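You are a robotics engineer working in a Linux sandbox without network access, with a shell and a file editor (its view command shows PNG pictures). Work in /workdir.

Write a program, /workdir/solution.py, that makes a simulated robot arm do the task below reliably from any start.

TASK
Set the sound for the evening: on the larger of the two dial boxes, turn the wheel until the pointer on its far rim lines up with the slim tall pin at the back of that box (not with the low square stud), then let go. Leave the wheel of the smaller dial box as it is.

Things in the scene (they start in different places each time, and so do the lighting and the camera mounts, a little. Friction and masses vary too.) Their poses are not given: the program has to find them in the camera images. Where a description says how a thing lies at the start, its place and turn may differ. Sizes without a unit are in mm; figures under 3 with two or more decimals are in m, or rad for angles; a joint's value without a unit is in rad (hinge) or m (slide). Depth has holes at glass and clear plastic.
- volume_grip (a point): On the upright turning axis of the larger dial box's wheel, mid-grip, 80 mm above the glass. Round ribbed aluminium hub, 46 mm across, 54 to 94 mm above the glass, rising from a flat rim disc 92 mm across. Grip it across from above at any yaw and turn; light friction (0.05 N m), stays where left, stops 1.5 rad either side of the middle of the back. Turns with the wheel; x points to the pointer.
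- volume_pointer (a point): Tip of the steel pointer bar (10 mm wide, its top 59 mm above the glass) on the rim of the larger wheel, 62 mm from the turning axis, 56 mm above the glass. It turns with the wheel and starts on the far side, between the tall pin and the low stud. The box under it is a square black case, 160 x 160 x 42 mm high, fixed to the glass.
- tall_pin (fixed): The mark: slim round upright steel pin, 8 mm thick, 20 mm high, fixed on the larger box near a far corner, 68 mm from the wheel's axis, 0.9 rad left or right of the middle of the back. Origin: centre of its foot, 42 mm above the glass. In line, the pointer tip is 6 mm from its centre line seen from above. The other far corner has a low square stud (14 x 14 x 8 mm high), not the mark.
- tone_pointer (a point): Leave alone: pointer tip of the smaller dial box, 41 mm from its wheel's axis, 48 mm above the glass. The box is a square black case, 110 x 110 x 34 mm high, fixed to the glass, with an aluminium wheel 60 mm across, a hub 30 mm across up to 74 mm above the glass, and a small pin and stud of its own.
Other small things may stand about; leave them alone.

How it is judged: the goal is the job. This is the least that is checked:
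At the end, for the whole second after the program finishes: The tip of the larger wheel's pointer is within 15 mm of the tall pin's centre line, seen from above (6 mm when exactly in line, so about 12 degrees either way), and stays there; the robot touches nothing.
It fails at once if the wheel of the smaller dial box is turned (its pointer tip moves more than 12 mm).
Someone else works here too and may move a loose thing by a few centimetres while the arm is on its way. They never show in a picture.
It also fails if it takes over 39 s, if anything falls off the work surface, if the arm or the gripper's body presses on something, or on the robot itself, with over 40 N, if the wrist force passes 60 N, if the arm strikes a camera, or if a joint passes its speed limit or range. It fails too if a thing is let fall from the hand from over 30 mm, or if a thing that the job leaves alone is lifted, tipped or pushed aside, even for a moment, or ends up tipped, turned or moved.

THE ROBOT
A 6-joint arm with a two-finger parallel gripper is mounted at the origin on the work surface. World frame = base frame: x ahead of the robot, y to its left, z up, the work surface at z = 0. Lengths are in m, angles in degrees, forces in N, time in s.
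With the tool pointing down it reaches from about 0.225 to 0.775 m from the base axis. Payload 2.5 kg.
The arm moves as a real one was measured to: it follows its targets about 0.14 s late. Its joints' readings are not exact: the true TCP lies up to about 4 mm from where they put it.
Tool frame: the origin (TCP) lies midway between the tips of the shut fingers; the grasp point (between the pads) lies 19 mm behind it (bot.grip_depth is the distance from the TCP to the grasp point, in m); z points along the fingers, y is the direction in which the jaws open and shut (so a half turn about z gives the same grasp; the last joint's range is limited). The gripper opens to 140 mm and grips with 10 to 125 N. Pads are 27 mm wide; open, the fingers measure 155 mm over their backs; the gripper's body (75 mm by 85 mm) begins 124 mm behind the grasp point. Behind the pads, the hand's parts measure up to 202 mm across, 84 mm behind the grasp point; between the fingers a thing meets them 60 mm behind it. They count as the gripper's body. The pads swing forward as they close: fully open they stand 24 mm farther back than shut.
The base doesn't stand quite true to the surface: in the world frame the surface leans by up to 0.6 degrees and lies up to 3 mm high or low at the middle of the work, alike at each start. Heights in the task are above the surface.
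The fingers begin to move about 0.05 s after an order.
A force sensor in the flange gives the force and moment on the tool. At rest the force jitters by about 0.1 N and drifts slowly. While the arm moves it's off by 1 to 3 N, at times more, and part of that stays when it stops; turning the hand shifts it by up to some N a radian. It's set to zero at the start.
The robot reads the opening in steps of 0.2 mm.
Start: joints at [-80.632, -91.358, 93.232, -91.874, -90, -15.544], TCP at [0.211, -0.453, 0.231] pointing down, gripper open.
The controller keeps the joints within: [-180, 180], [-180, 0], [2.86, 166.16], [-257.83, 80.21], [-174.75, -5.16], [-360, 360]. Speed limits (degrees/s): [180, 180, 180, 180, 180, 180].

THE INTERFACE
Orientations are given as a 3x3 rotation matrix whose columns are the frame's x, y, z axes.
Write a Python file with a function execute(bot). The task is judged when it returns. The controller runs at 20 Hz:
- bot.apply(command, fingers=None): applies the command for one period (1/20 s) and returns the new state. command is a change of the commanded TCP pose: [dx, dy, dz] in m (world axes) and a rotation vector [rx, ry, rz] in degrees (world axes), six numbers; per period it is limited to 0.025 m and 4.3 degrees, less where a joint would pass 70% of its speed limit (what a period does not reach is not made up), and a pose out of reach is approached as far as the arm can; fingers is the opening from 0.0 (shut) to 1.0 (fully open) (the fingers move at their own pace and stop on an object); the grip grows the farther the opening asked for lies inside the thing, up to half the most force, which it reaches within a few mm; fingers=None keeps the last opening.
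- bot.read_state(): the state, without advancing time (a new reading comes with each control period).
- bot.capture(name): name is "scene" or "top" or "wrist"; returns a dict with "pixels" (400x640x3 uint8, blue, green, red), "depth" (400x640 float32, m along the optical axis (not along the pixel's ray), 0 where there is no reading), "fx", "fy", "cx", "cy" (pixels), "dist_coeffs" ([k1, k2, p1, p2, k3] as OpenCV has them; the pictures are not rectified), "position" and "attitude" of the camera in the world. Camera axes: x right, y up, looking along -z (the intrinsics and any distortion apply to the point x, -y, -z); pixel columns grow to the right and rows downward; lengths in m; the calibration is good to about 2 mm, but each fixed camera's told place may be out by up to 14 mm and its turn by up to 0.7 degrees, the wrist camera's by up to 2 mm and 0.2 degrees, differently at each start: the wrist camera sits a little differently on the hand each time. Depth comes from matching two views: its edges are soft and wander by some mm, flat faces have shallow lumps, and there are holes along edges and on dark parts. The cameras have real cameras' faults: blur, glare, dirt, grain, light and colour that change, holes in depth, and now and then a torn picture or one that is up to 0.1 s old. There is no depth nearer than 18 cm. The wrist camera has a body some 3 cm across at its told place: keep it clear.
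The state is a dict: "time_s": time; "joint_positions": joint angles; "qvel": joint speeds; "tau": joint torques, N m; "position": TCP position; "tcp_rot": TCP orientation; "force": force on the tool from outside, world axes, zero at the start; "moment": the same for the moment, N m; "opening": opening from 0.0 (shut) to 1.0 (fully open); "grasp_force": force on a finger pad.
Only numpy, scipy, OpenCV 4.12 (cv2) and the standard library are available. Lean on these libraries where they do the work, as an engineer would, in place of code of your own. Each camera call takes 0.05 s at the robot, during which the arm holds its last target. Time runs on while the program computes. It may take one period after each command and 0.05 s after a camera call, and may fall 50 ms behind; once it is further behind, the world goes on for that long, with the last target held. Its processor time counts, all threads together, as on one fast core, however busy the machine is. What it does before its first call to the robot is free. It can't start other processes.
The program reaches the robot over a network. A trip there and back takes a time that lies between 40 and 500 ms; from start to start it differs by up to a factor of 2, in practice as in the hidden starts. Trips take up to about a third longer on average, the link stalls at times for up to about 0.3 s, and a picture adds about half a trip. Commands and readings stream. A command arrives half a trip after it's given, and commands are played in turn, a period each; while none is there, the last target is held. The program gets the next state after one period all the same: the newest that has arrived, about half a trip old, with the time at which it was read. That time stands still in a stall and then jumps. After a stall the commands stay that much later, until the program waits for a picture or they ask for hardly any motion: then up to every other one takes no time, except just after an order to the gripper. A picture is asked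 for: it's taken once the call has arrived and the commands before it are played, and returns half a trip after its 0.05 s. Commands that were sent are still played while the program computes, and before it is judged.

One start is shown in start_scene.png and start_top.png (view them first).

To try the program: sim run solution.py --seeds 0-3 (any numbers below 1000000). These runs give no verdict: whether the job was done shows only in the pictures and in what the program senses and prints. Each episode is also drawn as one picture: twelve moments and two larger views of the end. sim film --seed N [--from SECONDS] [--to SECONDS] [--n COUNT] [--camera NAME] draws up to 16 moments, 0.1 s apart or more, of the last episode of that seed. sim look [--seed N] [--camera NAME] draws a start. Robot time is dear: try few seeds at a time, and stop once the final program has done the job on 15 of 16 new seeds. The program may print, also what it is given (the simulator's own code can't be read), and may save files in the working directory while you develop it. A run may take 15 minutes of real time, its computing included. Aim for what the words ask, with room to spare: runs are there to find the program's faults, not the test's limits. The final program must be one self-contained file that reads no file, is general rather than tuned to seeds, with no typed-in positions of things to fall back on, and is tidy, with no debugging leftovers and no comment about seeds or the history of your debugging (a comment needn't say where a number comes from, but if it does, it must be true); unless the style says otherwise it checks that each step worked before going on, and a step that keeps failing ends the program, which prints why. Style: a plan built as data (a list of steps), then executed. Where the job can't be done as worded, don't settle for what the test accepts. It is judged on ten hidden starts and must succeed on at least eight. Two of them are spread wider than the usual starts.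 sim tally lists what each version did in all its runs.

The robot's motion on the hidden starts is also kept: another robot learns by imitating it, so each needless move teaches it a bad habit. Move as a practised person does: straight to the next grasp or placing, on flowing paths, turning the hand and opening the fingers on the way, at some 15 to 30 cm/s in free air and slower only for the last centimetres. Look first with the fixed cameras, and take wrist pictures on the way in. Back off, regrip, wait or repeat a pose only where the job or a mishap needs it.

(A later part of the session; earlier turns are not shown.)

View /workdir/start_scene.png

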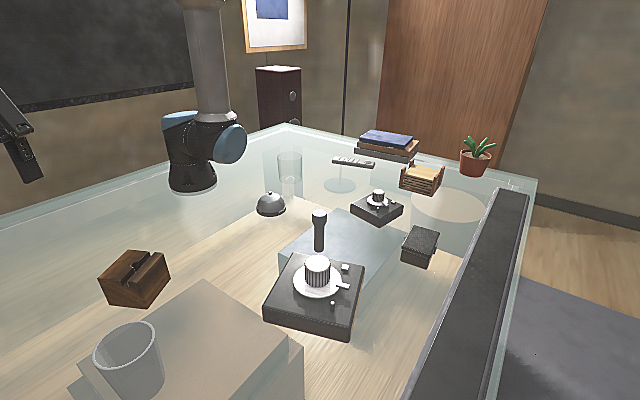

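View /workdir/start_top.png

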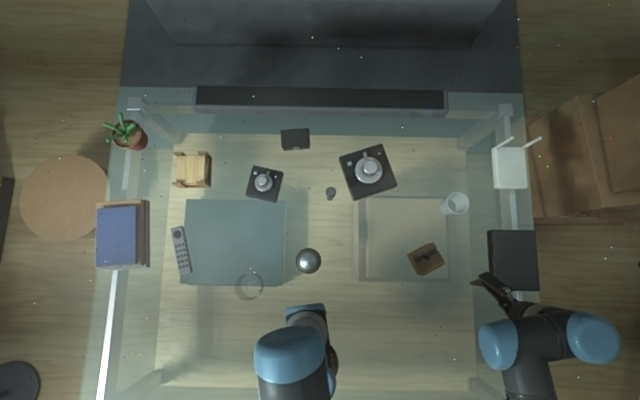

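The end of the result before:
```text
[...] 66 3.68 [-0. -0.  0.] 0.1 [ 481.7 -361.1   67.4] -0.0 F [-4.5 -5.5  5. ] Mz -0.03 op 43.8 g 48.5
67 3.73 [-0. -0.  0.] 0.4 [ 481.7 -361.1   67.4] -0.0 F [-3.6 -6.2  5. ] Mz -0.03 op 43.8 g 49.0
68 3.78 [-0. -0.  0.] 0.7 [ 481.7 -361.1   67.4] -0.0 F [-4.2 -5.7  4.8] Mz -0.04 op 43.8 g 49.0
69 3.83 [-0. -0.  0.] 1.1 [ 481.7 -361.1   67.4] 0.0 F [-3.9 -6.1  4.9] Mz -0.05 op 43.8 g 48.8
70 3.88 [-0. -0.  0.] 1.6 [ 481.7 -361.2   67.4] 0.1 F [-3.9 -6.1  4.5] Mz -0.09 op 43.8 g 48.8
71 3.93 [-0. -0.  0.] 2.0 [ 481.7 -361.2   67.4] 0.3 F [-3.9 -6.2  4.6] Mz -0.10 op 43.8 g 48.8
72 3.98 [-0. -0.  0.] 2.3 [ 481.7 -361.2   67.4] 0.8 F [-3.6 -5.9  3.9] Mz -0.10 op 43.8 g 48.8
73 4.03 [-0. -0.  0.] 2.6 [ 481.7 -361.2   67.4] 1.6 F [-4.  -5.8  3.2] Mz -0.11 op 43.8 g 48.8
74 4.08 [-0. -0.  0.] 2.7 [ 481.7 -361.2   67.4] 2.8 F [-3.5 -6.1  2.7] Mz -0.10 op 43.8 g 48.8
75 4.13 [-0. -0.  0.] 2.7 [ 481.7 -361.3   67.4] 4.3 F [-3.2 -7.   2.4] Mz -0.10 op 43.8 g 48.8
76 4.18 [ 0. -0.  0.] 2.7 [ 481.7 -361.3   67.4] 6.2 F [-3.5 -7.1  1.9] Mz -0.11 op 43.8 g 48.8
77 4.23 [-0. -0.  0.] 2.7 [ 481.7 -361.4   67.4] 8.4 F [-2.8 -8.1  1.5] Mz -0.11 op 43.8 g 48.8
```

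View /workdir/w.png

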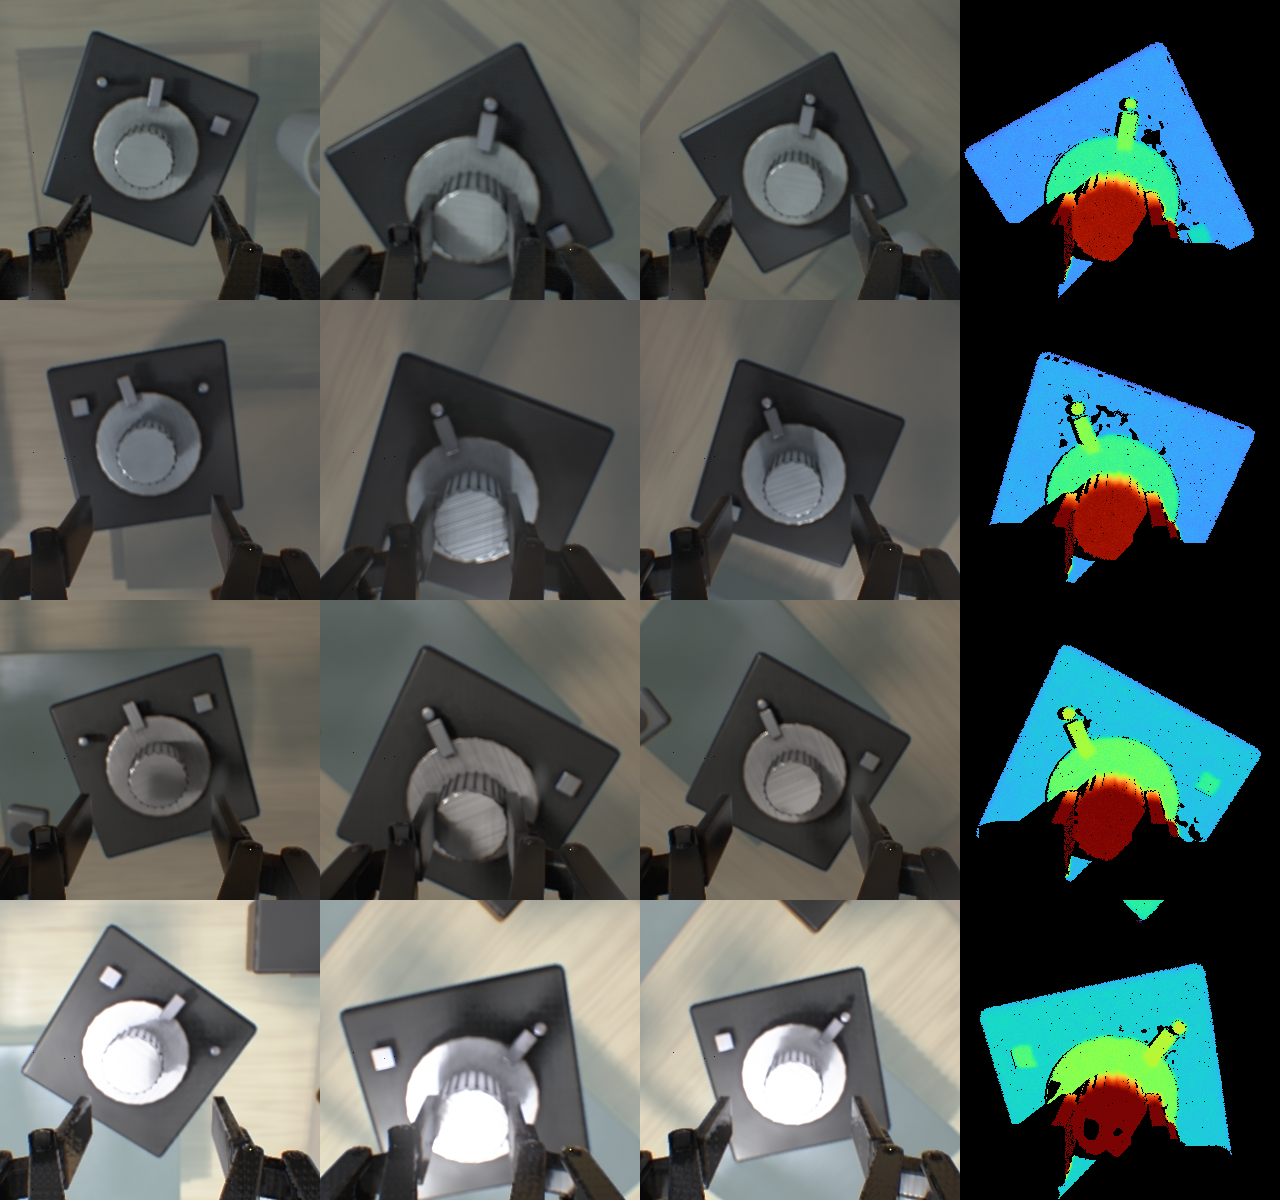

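```bash
cd /workdir; cat solution.py; awk 'length>105' solution.py; sim run solution.py --seeds 100-107
```

```text
"""Turn the wheel of the larger dial box until its pointer lines up with the tall pin.

A fixed camera finds the box; the wrist camera then measures the wheel's axis, the pointer
and the pin. The hand grips the hub from above, turns it, lets go and lifts clear.
Units are metres, radians and seconds. Bearings are about the vertical, from world x.
"""
from dataclasses import dataclass

import cv2
import numpy as np
from scipy import ndimage
from scipy.optimize import least_squares

cv2.setNumThreads(1)

# The larger dial box. Heights are above its deck, the top face of the case.
DECK_Z = 0.042
BOX_HALF = 0.080
HUB_RADIUS, HUB_HEIGHT = 0.023, 0.052
DISC_RADIUS, DISC_HEIGHT = 0.046, 0.012
POINTER_HEIGHT, POINTER_HALF_WIDTH = 0.017, 0.005
PIN_HEIGHT, STUD_HEIGHT = 0.020, 0.008
MARK_RADIUS, MARK_SPREAD = 0.068, 1.8       # pin and stud: from the axis, from each other

# The hand. Heights are the TCP's, above the deck.
FULL_OPENING = 0.140
CLEAR_OPENING = 0.076
GRIP_OPENING = 0.042
MIN_GRIP = 5.0                              # N
GRIP_HEIGHT = 0.023
LOOK_HEIGHT = 0.100
LOOK_SHORT = 0.015                          # short of the hub, the fingers hide neither mark
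MAX_POINTER_OFFSET = np.radians(45)         # from the hand's x axis, to keep the pointer in view

# Motion.
PERIOD = 0.05
ARM_REACH = (0.225, 0.775)
TRAVEL_Z = 0.23
TRAVEL_SPEED, NEAR_SPEED = 0.28, 0.14
TRAVEL_TURN_RATE, WHEEL_TURN_RATE = np.radians(70), np.radians(55)
RAMP_TIME, CLOSE_TIME = 0.5, 0.4
BUMP_FORCE, GRIP_FORCE_LIMIT = 20.0, 40.0   # N
FORCE_DEADBAND = 3.0                        # N
COMPLIANCE, MAX_GIVE = 1e-5, 0.0003         # m per N and m, each period

# Checks.
TRIM_TOLERANCE, FINAL_TOLERANCE = np.radians(3), np.radians(6)
PICTURE_TRIES, TURN_TRIES, MAX_FAILURES = 3, 3, 4


class StepFailed(Exception):
    """A step did not have the effect it should have."""


def wrap(angle):
    return (angle + np.pi) % (2 * np.pi) - np.pi


def heading(bearing):
    return np.stack([np.cos(bearing), np.sin(bearing)], axis=-1)


# ---------------------------------------------------------------------------- vision

def lens(shot):
    """Camera matrix and distortion coefficients, as OpenCV takes them."""
    matrix = np.array([[shot["fx"], 0, shot["cx"]], [0, shot["fy"], shot["cy"]], [0, 0, 1]])
    return matrix, np.asarray(shot["dist_coeffs"], float)


def point_cloud(shot):
    rows, cols = np.nonzero(shot["depth"] > 0)
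    if len(rows) == 0:
        raise StepFailed("the picture has no depth")
    rays = cv2.undistortPoints(np.float32([cols, rows]).T[:, None], *lens(shot))[:, 0]
    local = np.column_stack([rays, np.ones(len(rays))]) * shot["depth"][rows, cols, None]
    return np.einsum("ij,nj->ni", shot["attitude"], local * [1, -1, -1]) + shot["position"]


class PlanView:
    """A picture resampled on the level plane z: rows run along world x, columns along y.

    `bright` is the log brightness; `height` is the world z seen there, NaN without depth.
    """

    def __init__(self, shot, centre, z, reach, cell=0.001):
        count = 2 * round(reach / cell) + 1
        self.cell, self.corner = cell, np.asarray(centre) - (count // 2) * cell
        eye = np.asarray(shot["position"])
        grid_to_ray = np.column_stack([[0, cell, 0], [cell, 0, 0], [*self.corner, z] - eye])
        grid_to_camera = np.diag([1, -1, -1]) @ np.asarray(shot["attitude"]).T @ grid_to_ray
        maps = cv2.initUndistortRectifyMap(*lens(shot), np.linalg.inv(grid_to_camera),
                                           np.eye(3), (count, count), cv2.CV_32FC1)
        grey = cv2.remap(cv2.cvtColor(shot["pixels"], cv2.COLOR_BGR2GRAY), *maps,
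                         cv2.INTER_LINEAR, borderMode=cv2.BORDER_REPLICATE)
        self.bright = np.log(grey.astype(np.float32) + 20)
        depth = cv2.remap(shot["depth"], *maps, cv2.INTER_NEAREST)
        rows, cols = np.ogrid[:count, :count]
        plane_depth = grid_to_camera[2, 0] * cols + grid_to_camera[2, 1] * rows + grid_to_camera[2, 2]
        height = eye[2] + (z - eye[2]) * depth / np.maximum(plane_depth, 1e-3)
        self.height = np.where(depth > 0, height, np.nan).astype(np.float32)
        self.x, self.y = self.corner[0] + rows * cell, self.corner[1] + cols * cell

    def peak(self, image):
        """World xy of an image's largest value."""
        return self.corner + self.cell * np.array(np.unravel_index(image.argmax(), image.shape))

    def sample(self, image, points):
        """An image's values at a 2-D array of world xy points."""
        index = ((points - self.corner) / self.cell).astype(np.float32)
        return cv2.remap(image, index[..., 1], index[..., 0], cv2.INTER_LINEAR,
                         borderMode=cv2.BORDER_REPLICATE)

    def level(self, centre, inner, outer, low, high):
        """Median of the heights between low and high on a ring; NaN if there are too few."""
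        radius = np.hypot(self.x - centre[0], self.y - centre[1])
        ring = self.height[(radius >= inner) & (radius <= outer)]
        seen = ring[(ring > low) & (ring < high)]
        return float(np.median(seen)) if len(seen) > 0.1 * len(ring) else np.nan

    def relief(self, deck_z):
        """Height above the deck of the low parts; holes and taller things count as deck."""
        above = np.nan_to_num(self.height - np.float32(deck_z))
        return np.where((above > 0) & (above < 1.5 * PIN_HEIGHT), above, np.float32(0))


def contrast(image, inside, outside):
    """At each cell, the image's mean under one mask less its mean under another."""
    kernel = inside / inside.sum() - outside / outside.sum()
    return cv2.filter2D(image, -1, kernel.astype(np.float32), borderType=cv2.BORDER_REPLICATE)


def ring_contrast(view, image, inside, outside):
    """`contrast` between two rings, each given as (inner radius, outer radius)."""
    half = int(np.ceil(outside[1] / view.cell))
    radius = np.hypot(*np.mgrid[-half:half + 1, -half:half + 1]) * view.cell
    return contrast(image, *[(radius >= a) & (radius < b) for a, b in (inside, outside)])


def find_box(shot):
    """Rough xy of the larger box in a fixed camera: a square of its size with a wheel on it."""
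    view = PlanView(shot, (0.5, 0.0), DECK_Z, reach=0.64, cell=0.008)
    points = point_cloud(shot)
    points = points[(points[:, 2] > DECK_Z - 0.03) & (points[:, 2] < DECK_Z + HUB_HEIGHT + 0.03)]
    bounds = [(line.min() - view.cell / 2, line.max() + view.cell / 2) for line in (view.x, view.y)]
    solid = np.histogram2d(points[:, 0], points[:, 1], view.bright.shape, bounds)[0] > 0
    solid = ndimage.binary_fill_holes(ndimage.binary_closing(solid)).astype(np.float32)
    x, y = np.mgrid[-18:19, -18:19] * view.cell
    fit = np.zeros_like(solid)
    for c, s in heading(np.radians(np.arange(0, 90, 10))):
        extent = np.maximum(np.abs(c * x + s * y), np.abs(c * y - s * x))
        border = (extent > BOX_HALF + 0.004) & (extent < BOX_HALF + 0.022)
        fit = np.maximum(fit, contrast(solid, extent < BOX_HALF - 0.002, border))
    distance = np.hypot(view.x, view.y)
    fit[(distance < ARM_REACH[0]) | (distance > ARM_REACH[1] + 0.03)] = 0

    while fit.max() > 0.6:
        centre = view.peak(fit)
        radius = np.hypot(view.x - centre[0], view.y - centre[1])
        wheel, deck = radius < 0.8 * DISC_RADIUS, (radius > 0.055) & (radius < 0.075)
        near = points[np.linalg.norm(points[:, :2] - centre, axis=1) < BOX_HALF]
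        tall = near[near[:, 2] > np.median(near[:, 2]) + 0.6 * HUB_HEIGHT, :2]
        raised = np.sum(np.linalg.norm(tall - centre, axis=1) < 1.5 * HUB_RADIUS) > 0.03 * len(near)
        shiny = np.median(view.bright[wheel]) - np.median(view.bright[deck]) > 0.2
        if raised or shiny:
            return centre
        fit[radius < BOX_HALF] = 0
    raise StepFailed("the larger dial box is not to be seen")


def find_wheel(shot, guess):
    """The wheel's axis (xy), from the edge of its rim disc, and the height of the deck."""
    view = PlanView(shot, guess, DECK_Z, reach=0.08, cell=0.002)
    deck_z = view.level(guess, 0.055, 0.080, DECK_Z - 0.015, DECK_Z + 0.015)
    if not np.isfinite(deck_z):
        raise StepFailed("no box under the hand")
    view = PlanView(shot, guess, deck_z + DISC_HEIGHT, reach=0.11)
    axis = view.peak(ring_contrast(view, view.bright, (DISC_RADIUS - 0.004, DISC_RADIUS),
                                   (DISC_RADIUS, DISC_RADIUS + 0.004)))

    spokes = heading(np.radians(np.arange(0, 360, 3)))
    radii = DISC_RADIUS + np.linspace(-0.005, 0.005, 41)
    profiles = view.sample(cv2.GaussianBlur(view.bright, (0, 0), 0.8),
                           axis + spokes[:, None] * radii[None, :, None])
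    fall = profiles[:, :-4] - profiles[:, 4:]
    edge = axis + spokes * radii[2:-2][fall.argmax(axis=1), None]
    circle = least_squares(lambda p: 1000 * (np.linalg.norm(edge - p[:2], axis=1) - p[2]),
                           [*axis, DISC_RADIUS], loss="cauchy", f_scale=0.5, x_scale=0.001)
    axis, radius = circle.x[:2], circle.x[2]
    if np.mean(np.abs(circle.fun) < 1.0) < 0.7 or abs(radius - DISC_RADIUS) > 0.003:
        raise StepFailed("the wheel's rim is not clear in the wrist picture")

    deck_z = view.level(axis, 0.055, 0.078, DECK_Z - 0.015, DECK_Z + 0.015)
    if not np.isfinite(deck_z):
        raise StepFailed("no depth on the box around the wheel")
    return axis, deck_z


def evidence(shot, axis, deck_z, height):
    """A view at a part's height, with an image that is high where things are bright and raised."""
    view = PlanView(shot, axis, deck_z + height, reach=0.09)
    return view, view.bright + view.relief(deck_z) / np.float32(height)


def find_pointer(shot, axis, deck_z, near, span):
    """Bearing of the pointer bar, looked for within `span` of `near`."""
    view, image = evidence(shot, axis, deck_z, POINTER_HEIGHT)
    bearings = near + np.arange(-span, span, np.radians(0.25))
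    along, across = np.meshgrid(np.linspace(0.050, 0.059, 7), np.linspace(-1.9, 1.9, 20))
    along, across = along.ravel(), across.ravel()
    points = (axis + heading(bearings)[:, None] * along[:, None]
              + heading(bearings + np.pi / 2)[:, None] * POINTER_HALF_WIDTH * across[:, None])
    values, on_bar = view.sample(image, points), np.abs(across) < 1
    score = values[:, on_bar].mean(axis=1) - values[:, ~on_bar].mean(axis=1)
    if score.max() < 0.35:
        raise StepFailed("the pointer is not clear in the wrist picture")
    return bearings[score.argmax()]


def mark_score(shot, axis, deck_z, bearings, height, inside, outside):
    """How well a mark of a given height and size fits at each bearing on the marks' circle."""
    view, image = evidence(shot, axis, deck_z, height)
    radii = MARK_RADIUS + np.linspace(-0.002, 0.002, 5)
    points = axis + heading(bearings)[:, None] * radii[:, None]
    return view.sample(ring_contrast(view, image, inside, outside), points).max(axis=1)


def pin_score(shot, axis, deck_z, bearings):
    return mark_score(shot, axis, deck_z, bearings, PIN_HEIGHT, (0, 0.0038), (0.0048, 0.007))


def stud_score(shot, axis, deck_z, bearings):
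    return mark_score(shot, axis, deck_z, bearings, STUD_HEIGHT, (0.004, 0.007), (0.010, 0.013))


def choose_pin(shot, axis, deck_z, pointer):
    """Bearing of the pin: the pointer lies between a slim tall mark and a wide low one."""
    offsets = np.arange(0.1, MARK_SPREAD - 0.1, np.radians(0.25))
    pins = pointer + np.concatenate([offsets, -offsets])
    studs = pins - np.sign(pins - pointer) * MARK_SPREAD
    score = pin_score(shot, axis, deck_z, pins) + stud_score(shot, axis, deck_z, studs)
    best = pins[score.argmax()]
    if score.max() - score[np.abs(pins - best) > 0.3].max() < 0.3:
        raise StepFailed("cannot tell the pin from the stud")
    return find_pin(shot, axis, deck_z, best)


def find_pin(shot, axis, deck_z, near):
    """Bearing of the pin, whose place is roughly known; what stands there must be slim and tall."""
    bearings = near + np.radians(np.arange(-8, 8, 0.25))
    score = pin_score(shot, axis, deck_z, bearings)
    if score.max() < max(0.25, 0.55 * stud_score(shot, axis, deck_z, bearings).max()):
        raise StepFailed("the pin is not clear in the wrist picture")
    bearing = bearings[score.argmax()]
    place = axis + MARK_RADIUS * heading(bearing)
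    view = PlanView(shot, place, deck_z + PIN_HEIGHT, reach=0.005)
    top = view.level(place, 0, 0.003, deck_z - 0.01, deck_z + 1.5 * PIN_HEIGHT)
    if np.isfinite(top) and top - deck_z < 1.4 * STUD_HEIGHT:
        raise StepFailed("the mark is too low to be the pin")
    return bearing


# ---------------------------------------------------------------------------- motion

def progress(cruise_time):
    """Share of a move done after each period, with smooth ramps around a steady speed."""
    ramp = min(RAMP_TIME, np.sqrt(cruise_time * RAMP_TIME))
    total = max(cruise_time, ramp) + ramp
    count = max(int(np.ceil(total / PERIOD)), 3)
    times = (np.arange(count) + 0.5) * total / count
    speed = 1 - np.cos(np.pi * np.minimum(np.minimum(times, total - times) / ramp, 1))
    return np.cumsum(speed) / speed.sum()


def bezier(controls, count=100):
    u = np.linspace(0, 1, count)[:, None]
    points = list(controls)
    while len(points) > 1:
        points = [(1 - u) * a + u * b for a, b in zip(points, points[1:])]
    return points[0]


class Hand:
    """The downward-pointing hand; keeps track of its commanded position and yaw."""

    def __init__(self, bot):
        self.bot = bot
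        self.state = bot.read_state()
        self.position = np.array(self.state["position"], float)
        self.yaw = self.measured_yaw()

    def measured_yaw(self):
        return np.arctan2(self.state["tcp_rot"][1][0], self.state["tcp_rot"][0][0])

    @property
    def force(self):
        return np.array(self.state["force"], float)

    @property
    def opening(self):
        return self.state["opening"] * FULL_OPENING

    def command(self, position, yaw, opening=None):
        change = [*(position - self.position), 0, 0, np.degrees(yaw - self.yaw)]
        self.state = self.bot.apply(change, None if opening is None else opening / FULL_OPENING)
        self.position, self.yaw = np.array(position, float), yaw

    def move(self, controls, yaw, speed, opening=None, guarded=True):
        """Follow the Bezier curve from here through `controls`, turning to `yaw` on the way."""
        path = bezier([self.position, *np.asarray(controls, float)])
        arc = np.concatenate([[0], np.cumsum(np.linalg.norm(np.diff(path, axis=0), axis=1))])
        start_yaw, rest_force = self.yaw, self.force
        for share in progress(max(arc[-1] / speed, abs(yaw - start_yaw) / TRAVEL_TURN_RATE, PERIOD)):
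            point = np.array([np.interp(share * arc[-1], arc, column) for column in path.T])
            self.command(point, start_yaw + share * (yaw - start_yaw), opening)
            if guarded and np.linalg.norm(self.force - rest_force) > BUMP_FORCE:
                raise StepFailed("the hand met something on its way")

    def wait(self, done, failure, opening=None, timeout=2.0):
        """Hold the pose until `done()`."""
        for _ in range(round(timeout / PERIOD)):
            if done():
                return
            self.command(self.position, self.yaw, opening)
        raise StepFailed(failure)

    def arrive(self, distance):
        """Wait until the lagging arm is within `distance` of its target."""
        self.wait(lambda: np.linalg.norm(self.state["position"] - self.position) < distance
                  and abs(wrap(self.measured_yaw() - self.yaw)) < np.radians(3),
                  "the arm did not reach its target")

    def yielded(self, rest_force):
        """The target, moved a little the way the fixed hub pushes the hand."""
        push = self.force - rest_force
        size = np.linalg.norm(push)
        if size > GRIP_FORCE_LIMIT:
            raise StepFailed("too much force on the hub")
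        give = min(COMPLIANCE * max(size - FORCE_DEADBAND, 0), MAX_GIVE)
        return self.position + give * push / max(size, 1e-6)


# ---------------------------------------------------------------------------- the job

@dataclass
class Job:
    """The hand and what is known about the dial so far."""
    hand: Hand
    axis: np.ndarray = None
    deck_z: float = DECK_Z
    pointer: float = None
    pin: float = None
    rest_force: np.ndarray = None
    done: bool = False

    @property
    def error(self):
        return wrap(self.pin - self.pointer)

    def over_hub(self, height):
        return np.array([*self.axis, self.deck_z + height])

    def look(self, cameras, read):
        """What `read` makes of the first picture that it can use."""
        for camera in cameras:
            try:
                return read(self.hand.bot.capture(camera))
            except StepFailed as failure:
                reason = failure
        raise reason

    def read_dial(self, pointer_near, span):
        """Measure the pointer and the pin again, in one wrist picture."""
        def read(shot):
            return (find_pointer(shot, self.axis, self.deck_z, pointer_near, span),
                    find_pin(shot, self.axis, self.deck_z, self.pin))
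        self.pointer, self.pin = self.look(["wrist"] * PICTURE_TRIES, read)


def locate_box(job):
    job.axis = job.look(["top", "scene"] * 2, find_box)


def approach(job):
    """One arc to above the hub, high over other things, ending with the camera on the far side."""
    hand = job.hand
    start, goal = hand.position, job.over_hub(LOOK_HEIGHT) - [LOOK_SHORT, 0, 0]
    controls = [start + share * (goal - start) for share in (0.4, 0.97)]
    for control in controls:
        control[2] = max(start[2], TRAVEL_Z)
    hand.move([*controls, goal], 0.0, TRAVEL_SPEED, CLEAR_OPENING)


def measure_dial(job):
    def read(shot):
        axis, deck_z = find_wheel(shot, job.axis)
        pointer = find_pointer(shot, axis, deck_z, job.hand.yaw, np.radians(95))
        if job.pin is None:
            return axis, deck_z, pointer, choose_pin(shot, axis, deck_z, pointer)
        return axis, deck_z, pointer, find_pin(shot, axis, deck_z, job.pin)
    job.axis, job.deck_z, job.pointer, job.pin = job.look(["wrist"] * PICTURE_TRIES, read)
    job.done = abs(job.error) < FINAL_TOLERANCE


def descend(job):
    """Centre over the hub in the first part of the way down, and finish vertically."""
    hand = job.hand
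    yaw = np.clip(hand.yaw, job.pointer - MAX_POINTER_OFFSET, job.pointer + MAX_POINTER_OFFSET)
    heights = (HUB_HEIGHT + 0.03, HUB_HEIGHT + 0.01, GRIP_HEIGHT)
    hand.move([job.over_hub(height) for height in heights], yaw, NEAR_SPEED, CLEAR_OPENING)
    hand.arrive(0.010)


def grip(job):
    """Close, slowing as the pads near the hub, and let the hub centre the hand."""
    hand = job.hand
    job.rest_force = hand.force
    for time in np.arange(PERIOD, 2.0, PERIOD):
        opening = GRIP_OPENING + (CLEAR_OPENING - GRIP_OPENING) * max(1 - time / CLOSE_TIME, 0) ** 2
        hand.command(hand.yielded(job.rest_force), hand.yaw, opening)
        if hand.state["grasp_force"] > MIN_GRIP and abs(hand.opening - 2 * HUB_RADIUS) < 0.005:
            return
    raise StepFailed(f"no grip on the hub (fingers {1000 * hand.opening:.0f} mm apart)")


def turn(job):
    """Turn by the measured angle, look, and trim if the wheel did not quite follow."""
    hand = job.hand
    for _ in range(TURN_TRIES):
        start_yaw, angle = hand.yaw, job.error
        for share in progress(abs(angle) / WHEEL_TURN_RATE):
            hand.command(hand.yielded(job.rest_force), start_yaw + share * angle, GRIP_OPENING)
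        hand.arrive(0.003)
        job.read_dial(job.pointer + angle / 2, abs(angle) / 2 + np.radians(20))
        if abs(job.error) < TRIM_TOLERANCE:
            return
    raise StepFailed("the pointer does not come into line with the pin")


def release(job):
    hand = job.hand
    hand.wait(lambda: hand.opening > 2 * HUB_RADIUS + 0.008, "the fingers did not open", CLEAR_OPENING)


def withdraw(job):
    hand = job.hand
    hand.move([[*hand.position[:2], job.deck_z + LOOK_HEIGHT]], hand.yaw, TRAVEL_SPEED)


def confirm(job):
    job.read_dial(job.pointer, np.radians(30))
    if abs(job.error) > FINAL_TOLERANCE:
        raise StepFailed("the wheel moved as the hand let go")
    job.done = True


def back_off(job):
    """After a mishap: let go and rise straight up, which also gives the camera a new view."""
    hand = job.hand
    release(job)
    height = max(hand.position[2] + 0.02, job.deck_z + LOOK_HEIGHT)
    hand.move([[*hand.position[:2], height]], hand.yaw, NEAR_SPEED, guarded=False)


# Each step, with the step to go back to if it fails.
PLAN = [
    (locate_box, locate_box),
    (approach, approach),
    (measure_dial, measure_dial),
    (descend, measure_dial),
    (grip, measure_dial),
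    (turn, measure_dial),
    (release, release),
    (withdraw, measure_dial),
    (confirm, measure_dial),
]


def run(plan, job):
    """Work through the plan; a step that keeps failing raises StepFailed."""
    steps = [step for step, _ in plan]
    index = failures = 0
    while not job.done:
        step, resume = plan[index]
        try:
            step(job)
            index += 1
        except StepFailed as failure:
            print(f"{step.__name__} failed: {failure}")
            back_off(job)
            failures += 1
            if failures == MAX_FAILURES:
                raise
            index = steps.index(resume)


def execute(bot):
    job = Job(Hand(bot))
    try:
        run(PLAN, job)
    except StepFailed as failure:
        print(f"Giving up: {failure}")
    else:
        print(f"Done: the pointer is {abs(np.degrees(job.error)):.1f} degrees from the pin")
seed 100: ran (9.36 s)
  peaks (forces smoothed over 0.04 s; joint_speed as a share of its limit): {'wrist_N': 12.87, 'joint_speed': 0.3}
  printed:
    Done: the pointer is 0.0 degrees from the pin
seed 101: ran (7.99 s)
  peaks (forces smoothed over 0.04 s; joint_speed as a share of its limit): {'wrist_N': 8.16, 'joint_speed': 0.3}
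  printed:
    Done: the pointer is 0.2 degrees from the pin
seed 102: ran (9.96 s)
  peaks (forces smoothed over 0.04 s; joint_speed as a share of its limit): {'wrist_N': 11.59, 'joint_speed': 0.3}
  printed:
    Done: the pointer is 0.2 degrees from the pin
seed 103: ran (7.8 s)
  peaks (forces smoothed over 0.04 s; joint_speed as a share of its limit): {'wrist_N': 7.72, 'joint_speed': 0.3}
  printed:
    Done: the pointer is 0.2 degrees from the pin
seed 104: ran (9.22 s)
  peaks (forces smoothed over 0.04 s; joint_speed as a share of its limit): {'wrist_N': 14.82, 'joint_speed': 0.3}
  printed:
    Done: the pointer is 0.2 degrees from the pin
seed 105: ran (9.18 s)
  peaks (forces smoothed over 0.04 s; joint_speed as a share of its limit): {'wrist_N': 9.65, 'joint_speed': 0.3}
  printed:
    Done: the pointer is 0.0 degrees from the pin
seed 106: ran (8.26 s)
  peaks (forces smoothed over 0.04 s; joint_speed as a share of its limit): {'wrist_N': 5.3, 'joint_speed': 0.29}
  printed:
    Done: the pointer is 0.0 degrees from the pin
seed 107: ran (9.03 s)
  peaks (forces smoothed over 0.04 s; joint_speed as a share of its limit): {'wrist_N': 9.98, 'joint_speed': 0.3}
  printed:
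    Done: the pointer is 0.5 degrees from the pin
seed 100 drawn, picture: /workdir/pics/film_28_100.png
seed 101 drawn, picture: /workdir/pics/film_28_101.png
seed 102 drawn, picture: /workdir/pics/film_28_102.png
seed 103 drawn, picture: /workdir/pics/film_28_103.png
seed 104 drawn, picture: /workdir/pics/film_28_104.png
seed 105 drawn, picture: /workdir/pics/film_28_105.png
seed 106 drawn, picture: /workdir/pics/film_28_106.png
seed 107 drawn, picture: /workdir/pics/film_28_107.png
8 run
```

```bash
cd /workdir; sim run solution.py --seeds 108-115 | grep -v drawn; python3 - <<'E'
import cv2,glob,numpy as np
W=[];T=[]
for s in range(100,116):
    im=cv2.imread(sorted(glob.glob(f'pics/film_*_{s}.png'))[-1])
    w=cv2.resize(im[750:1020,165:435],(320,320));cv2.putText(w,str(s),(5,20),0,.6,(0,255,255),2);W.append(w)
    a=im[0:225,0:300];b=im[450:675,900:1200];T.append(np.hstack([a[40:],b[40:]]))
cv2.imwrite('w.png',np.vstack([np.hstack(W[i:i+4]) for i in range(0,16,4)]))
cv2.imwrite('s.png',np.vstack([np.hstack(T[i:i+2]) for i in range(0,16,2)]))
E
sim tally
```

View /workdir/w.png

View /workdir/s.png

```text
seed 108: ran (9.09 s)
  peaks (forces smoothed over 0.04 s; joint_speed as a share of its limit): {'wrist_N': 11.9, 'joint_speed': 0.3}
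  printed:
    Done: the pointer is 0.0 degrees from the pin
seed 109: ran (8.09 s)
  peaks (forces smoothed over 0.04 s; joint_speed as a share of its limit): {'wrist_N': 14.04, 'joint_speed': 0.3}
  printed:
    Done: the pointer is 0.7 degrees from the pin
seed 110: ran (7.93 s)
  peaks (forces smoothed over 0.04 s; joint_speed as a share of its limit): {'wrist_N': 9.24, 'joint_speed': 0.29}
  printed:
    Done: the pointer is 0.2 degrees from the pin
seed 111: ran (9.13 s)
  peaks (forces smoothed over 0.04 s; joint_speed as a share of its limit): {'wrist_N': 7.88, 'joint_speed': 0.3}
  printed:
    Done: the pointer is 0.3 degrees from the pin
seed 112: ran (9.22 s)
  peaks (forces smoothed over 0.04 s; joint_speed as a share of its limit): {'wrist_N': 5.87, 'joint_speed': 0.3}
  printed:
    Done: the pointer is 0.5 degrees from the pin
seed 113: ran (8.97 s)
  peaks (forces smoothed over 0.04 s; joint_speed as a share of its limit): {'wrist_N': 10.58, 'joint_speed': 0.3}
  printed:
    Done: the pointer is 0.3 degrees from the pin
seed 114: ran (8.19 s)
  peaks (forces smoothed over 0.04 s; joint_speed as a share of its limit): {'wrist_N': 5.95, 'joint_speed': 0.3}
  printed:
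    Done: the pointer is 0.5 degrees from the pin
seed 115: ran (7.91 s)
  peaks (forces smoothed over 0.04 s; joint_speed as a share of its limit): {'wrist_N': 8.44, 'joint_speed': 0.3}
  printed:
    Done: the pointer is 0.0 degrees from the pin
8 run
version 1, probe.py: 6 runs, on seeds 0-5; peak wrist force 0 N, highest fall 0 mm, largest shift of a thing to be left alone 0 mm
version 2, probe2.py: 8 runs, on seeds 4-11; peak wrist force 2 N, highest fall 0 mm, largest shift of a thing to be left alone 0 mm
version 3, dbg.py: 2 runs, on seeds 0-1; peak wrist force 13 N, highest fall 0 mm, largest shift of a thing to be left alone 0 mm
version 4, dbg.py: 4 runs, on seeds 20-23; peak wrist force 9 N, highest fall 0 mm, largest shift of a thing to be left alone 0 mm
version 5, solution.py as it stands: 16 runs, on seeds 100-115; peak wrist force 15 N, highest fall 0 mm, largest shift of a thing to be left alone 0 mm
```

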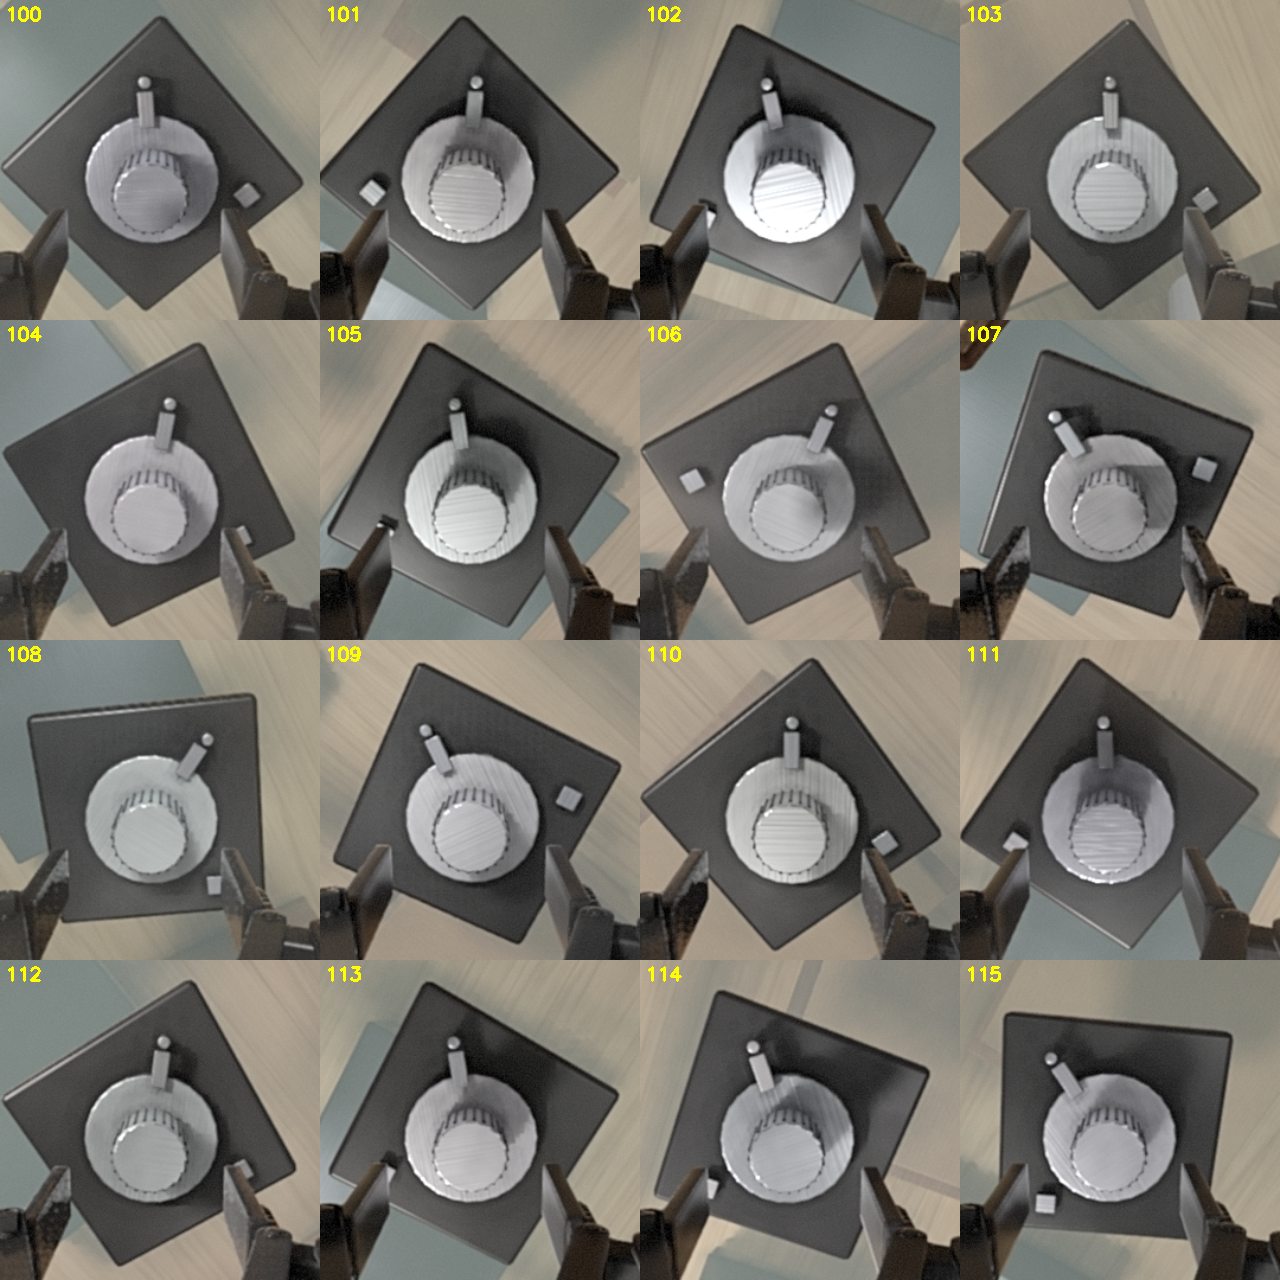

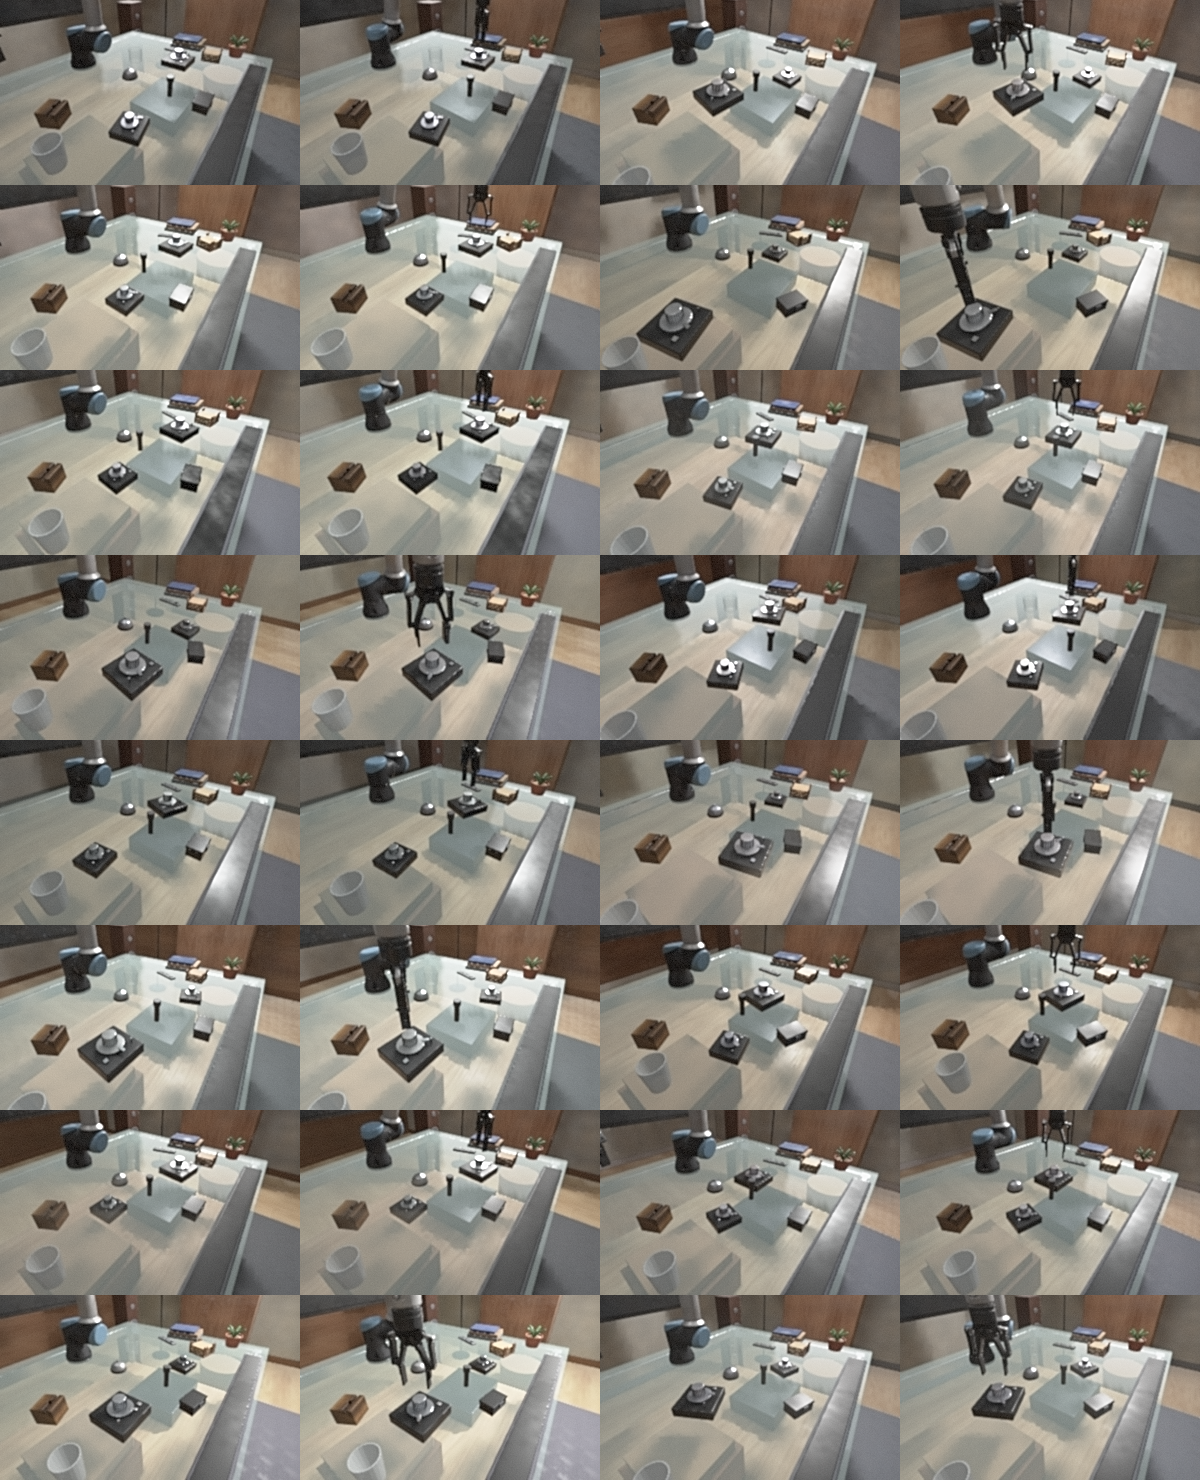

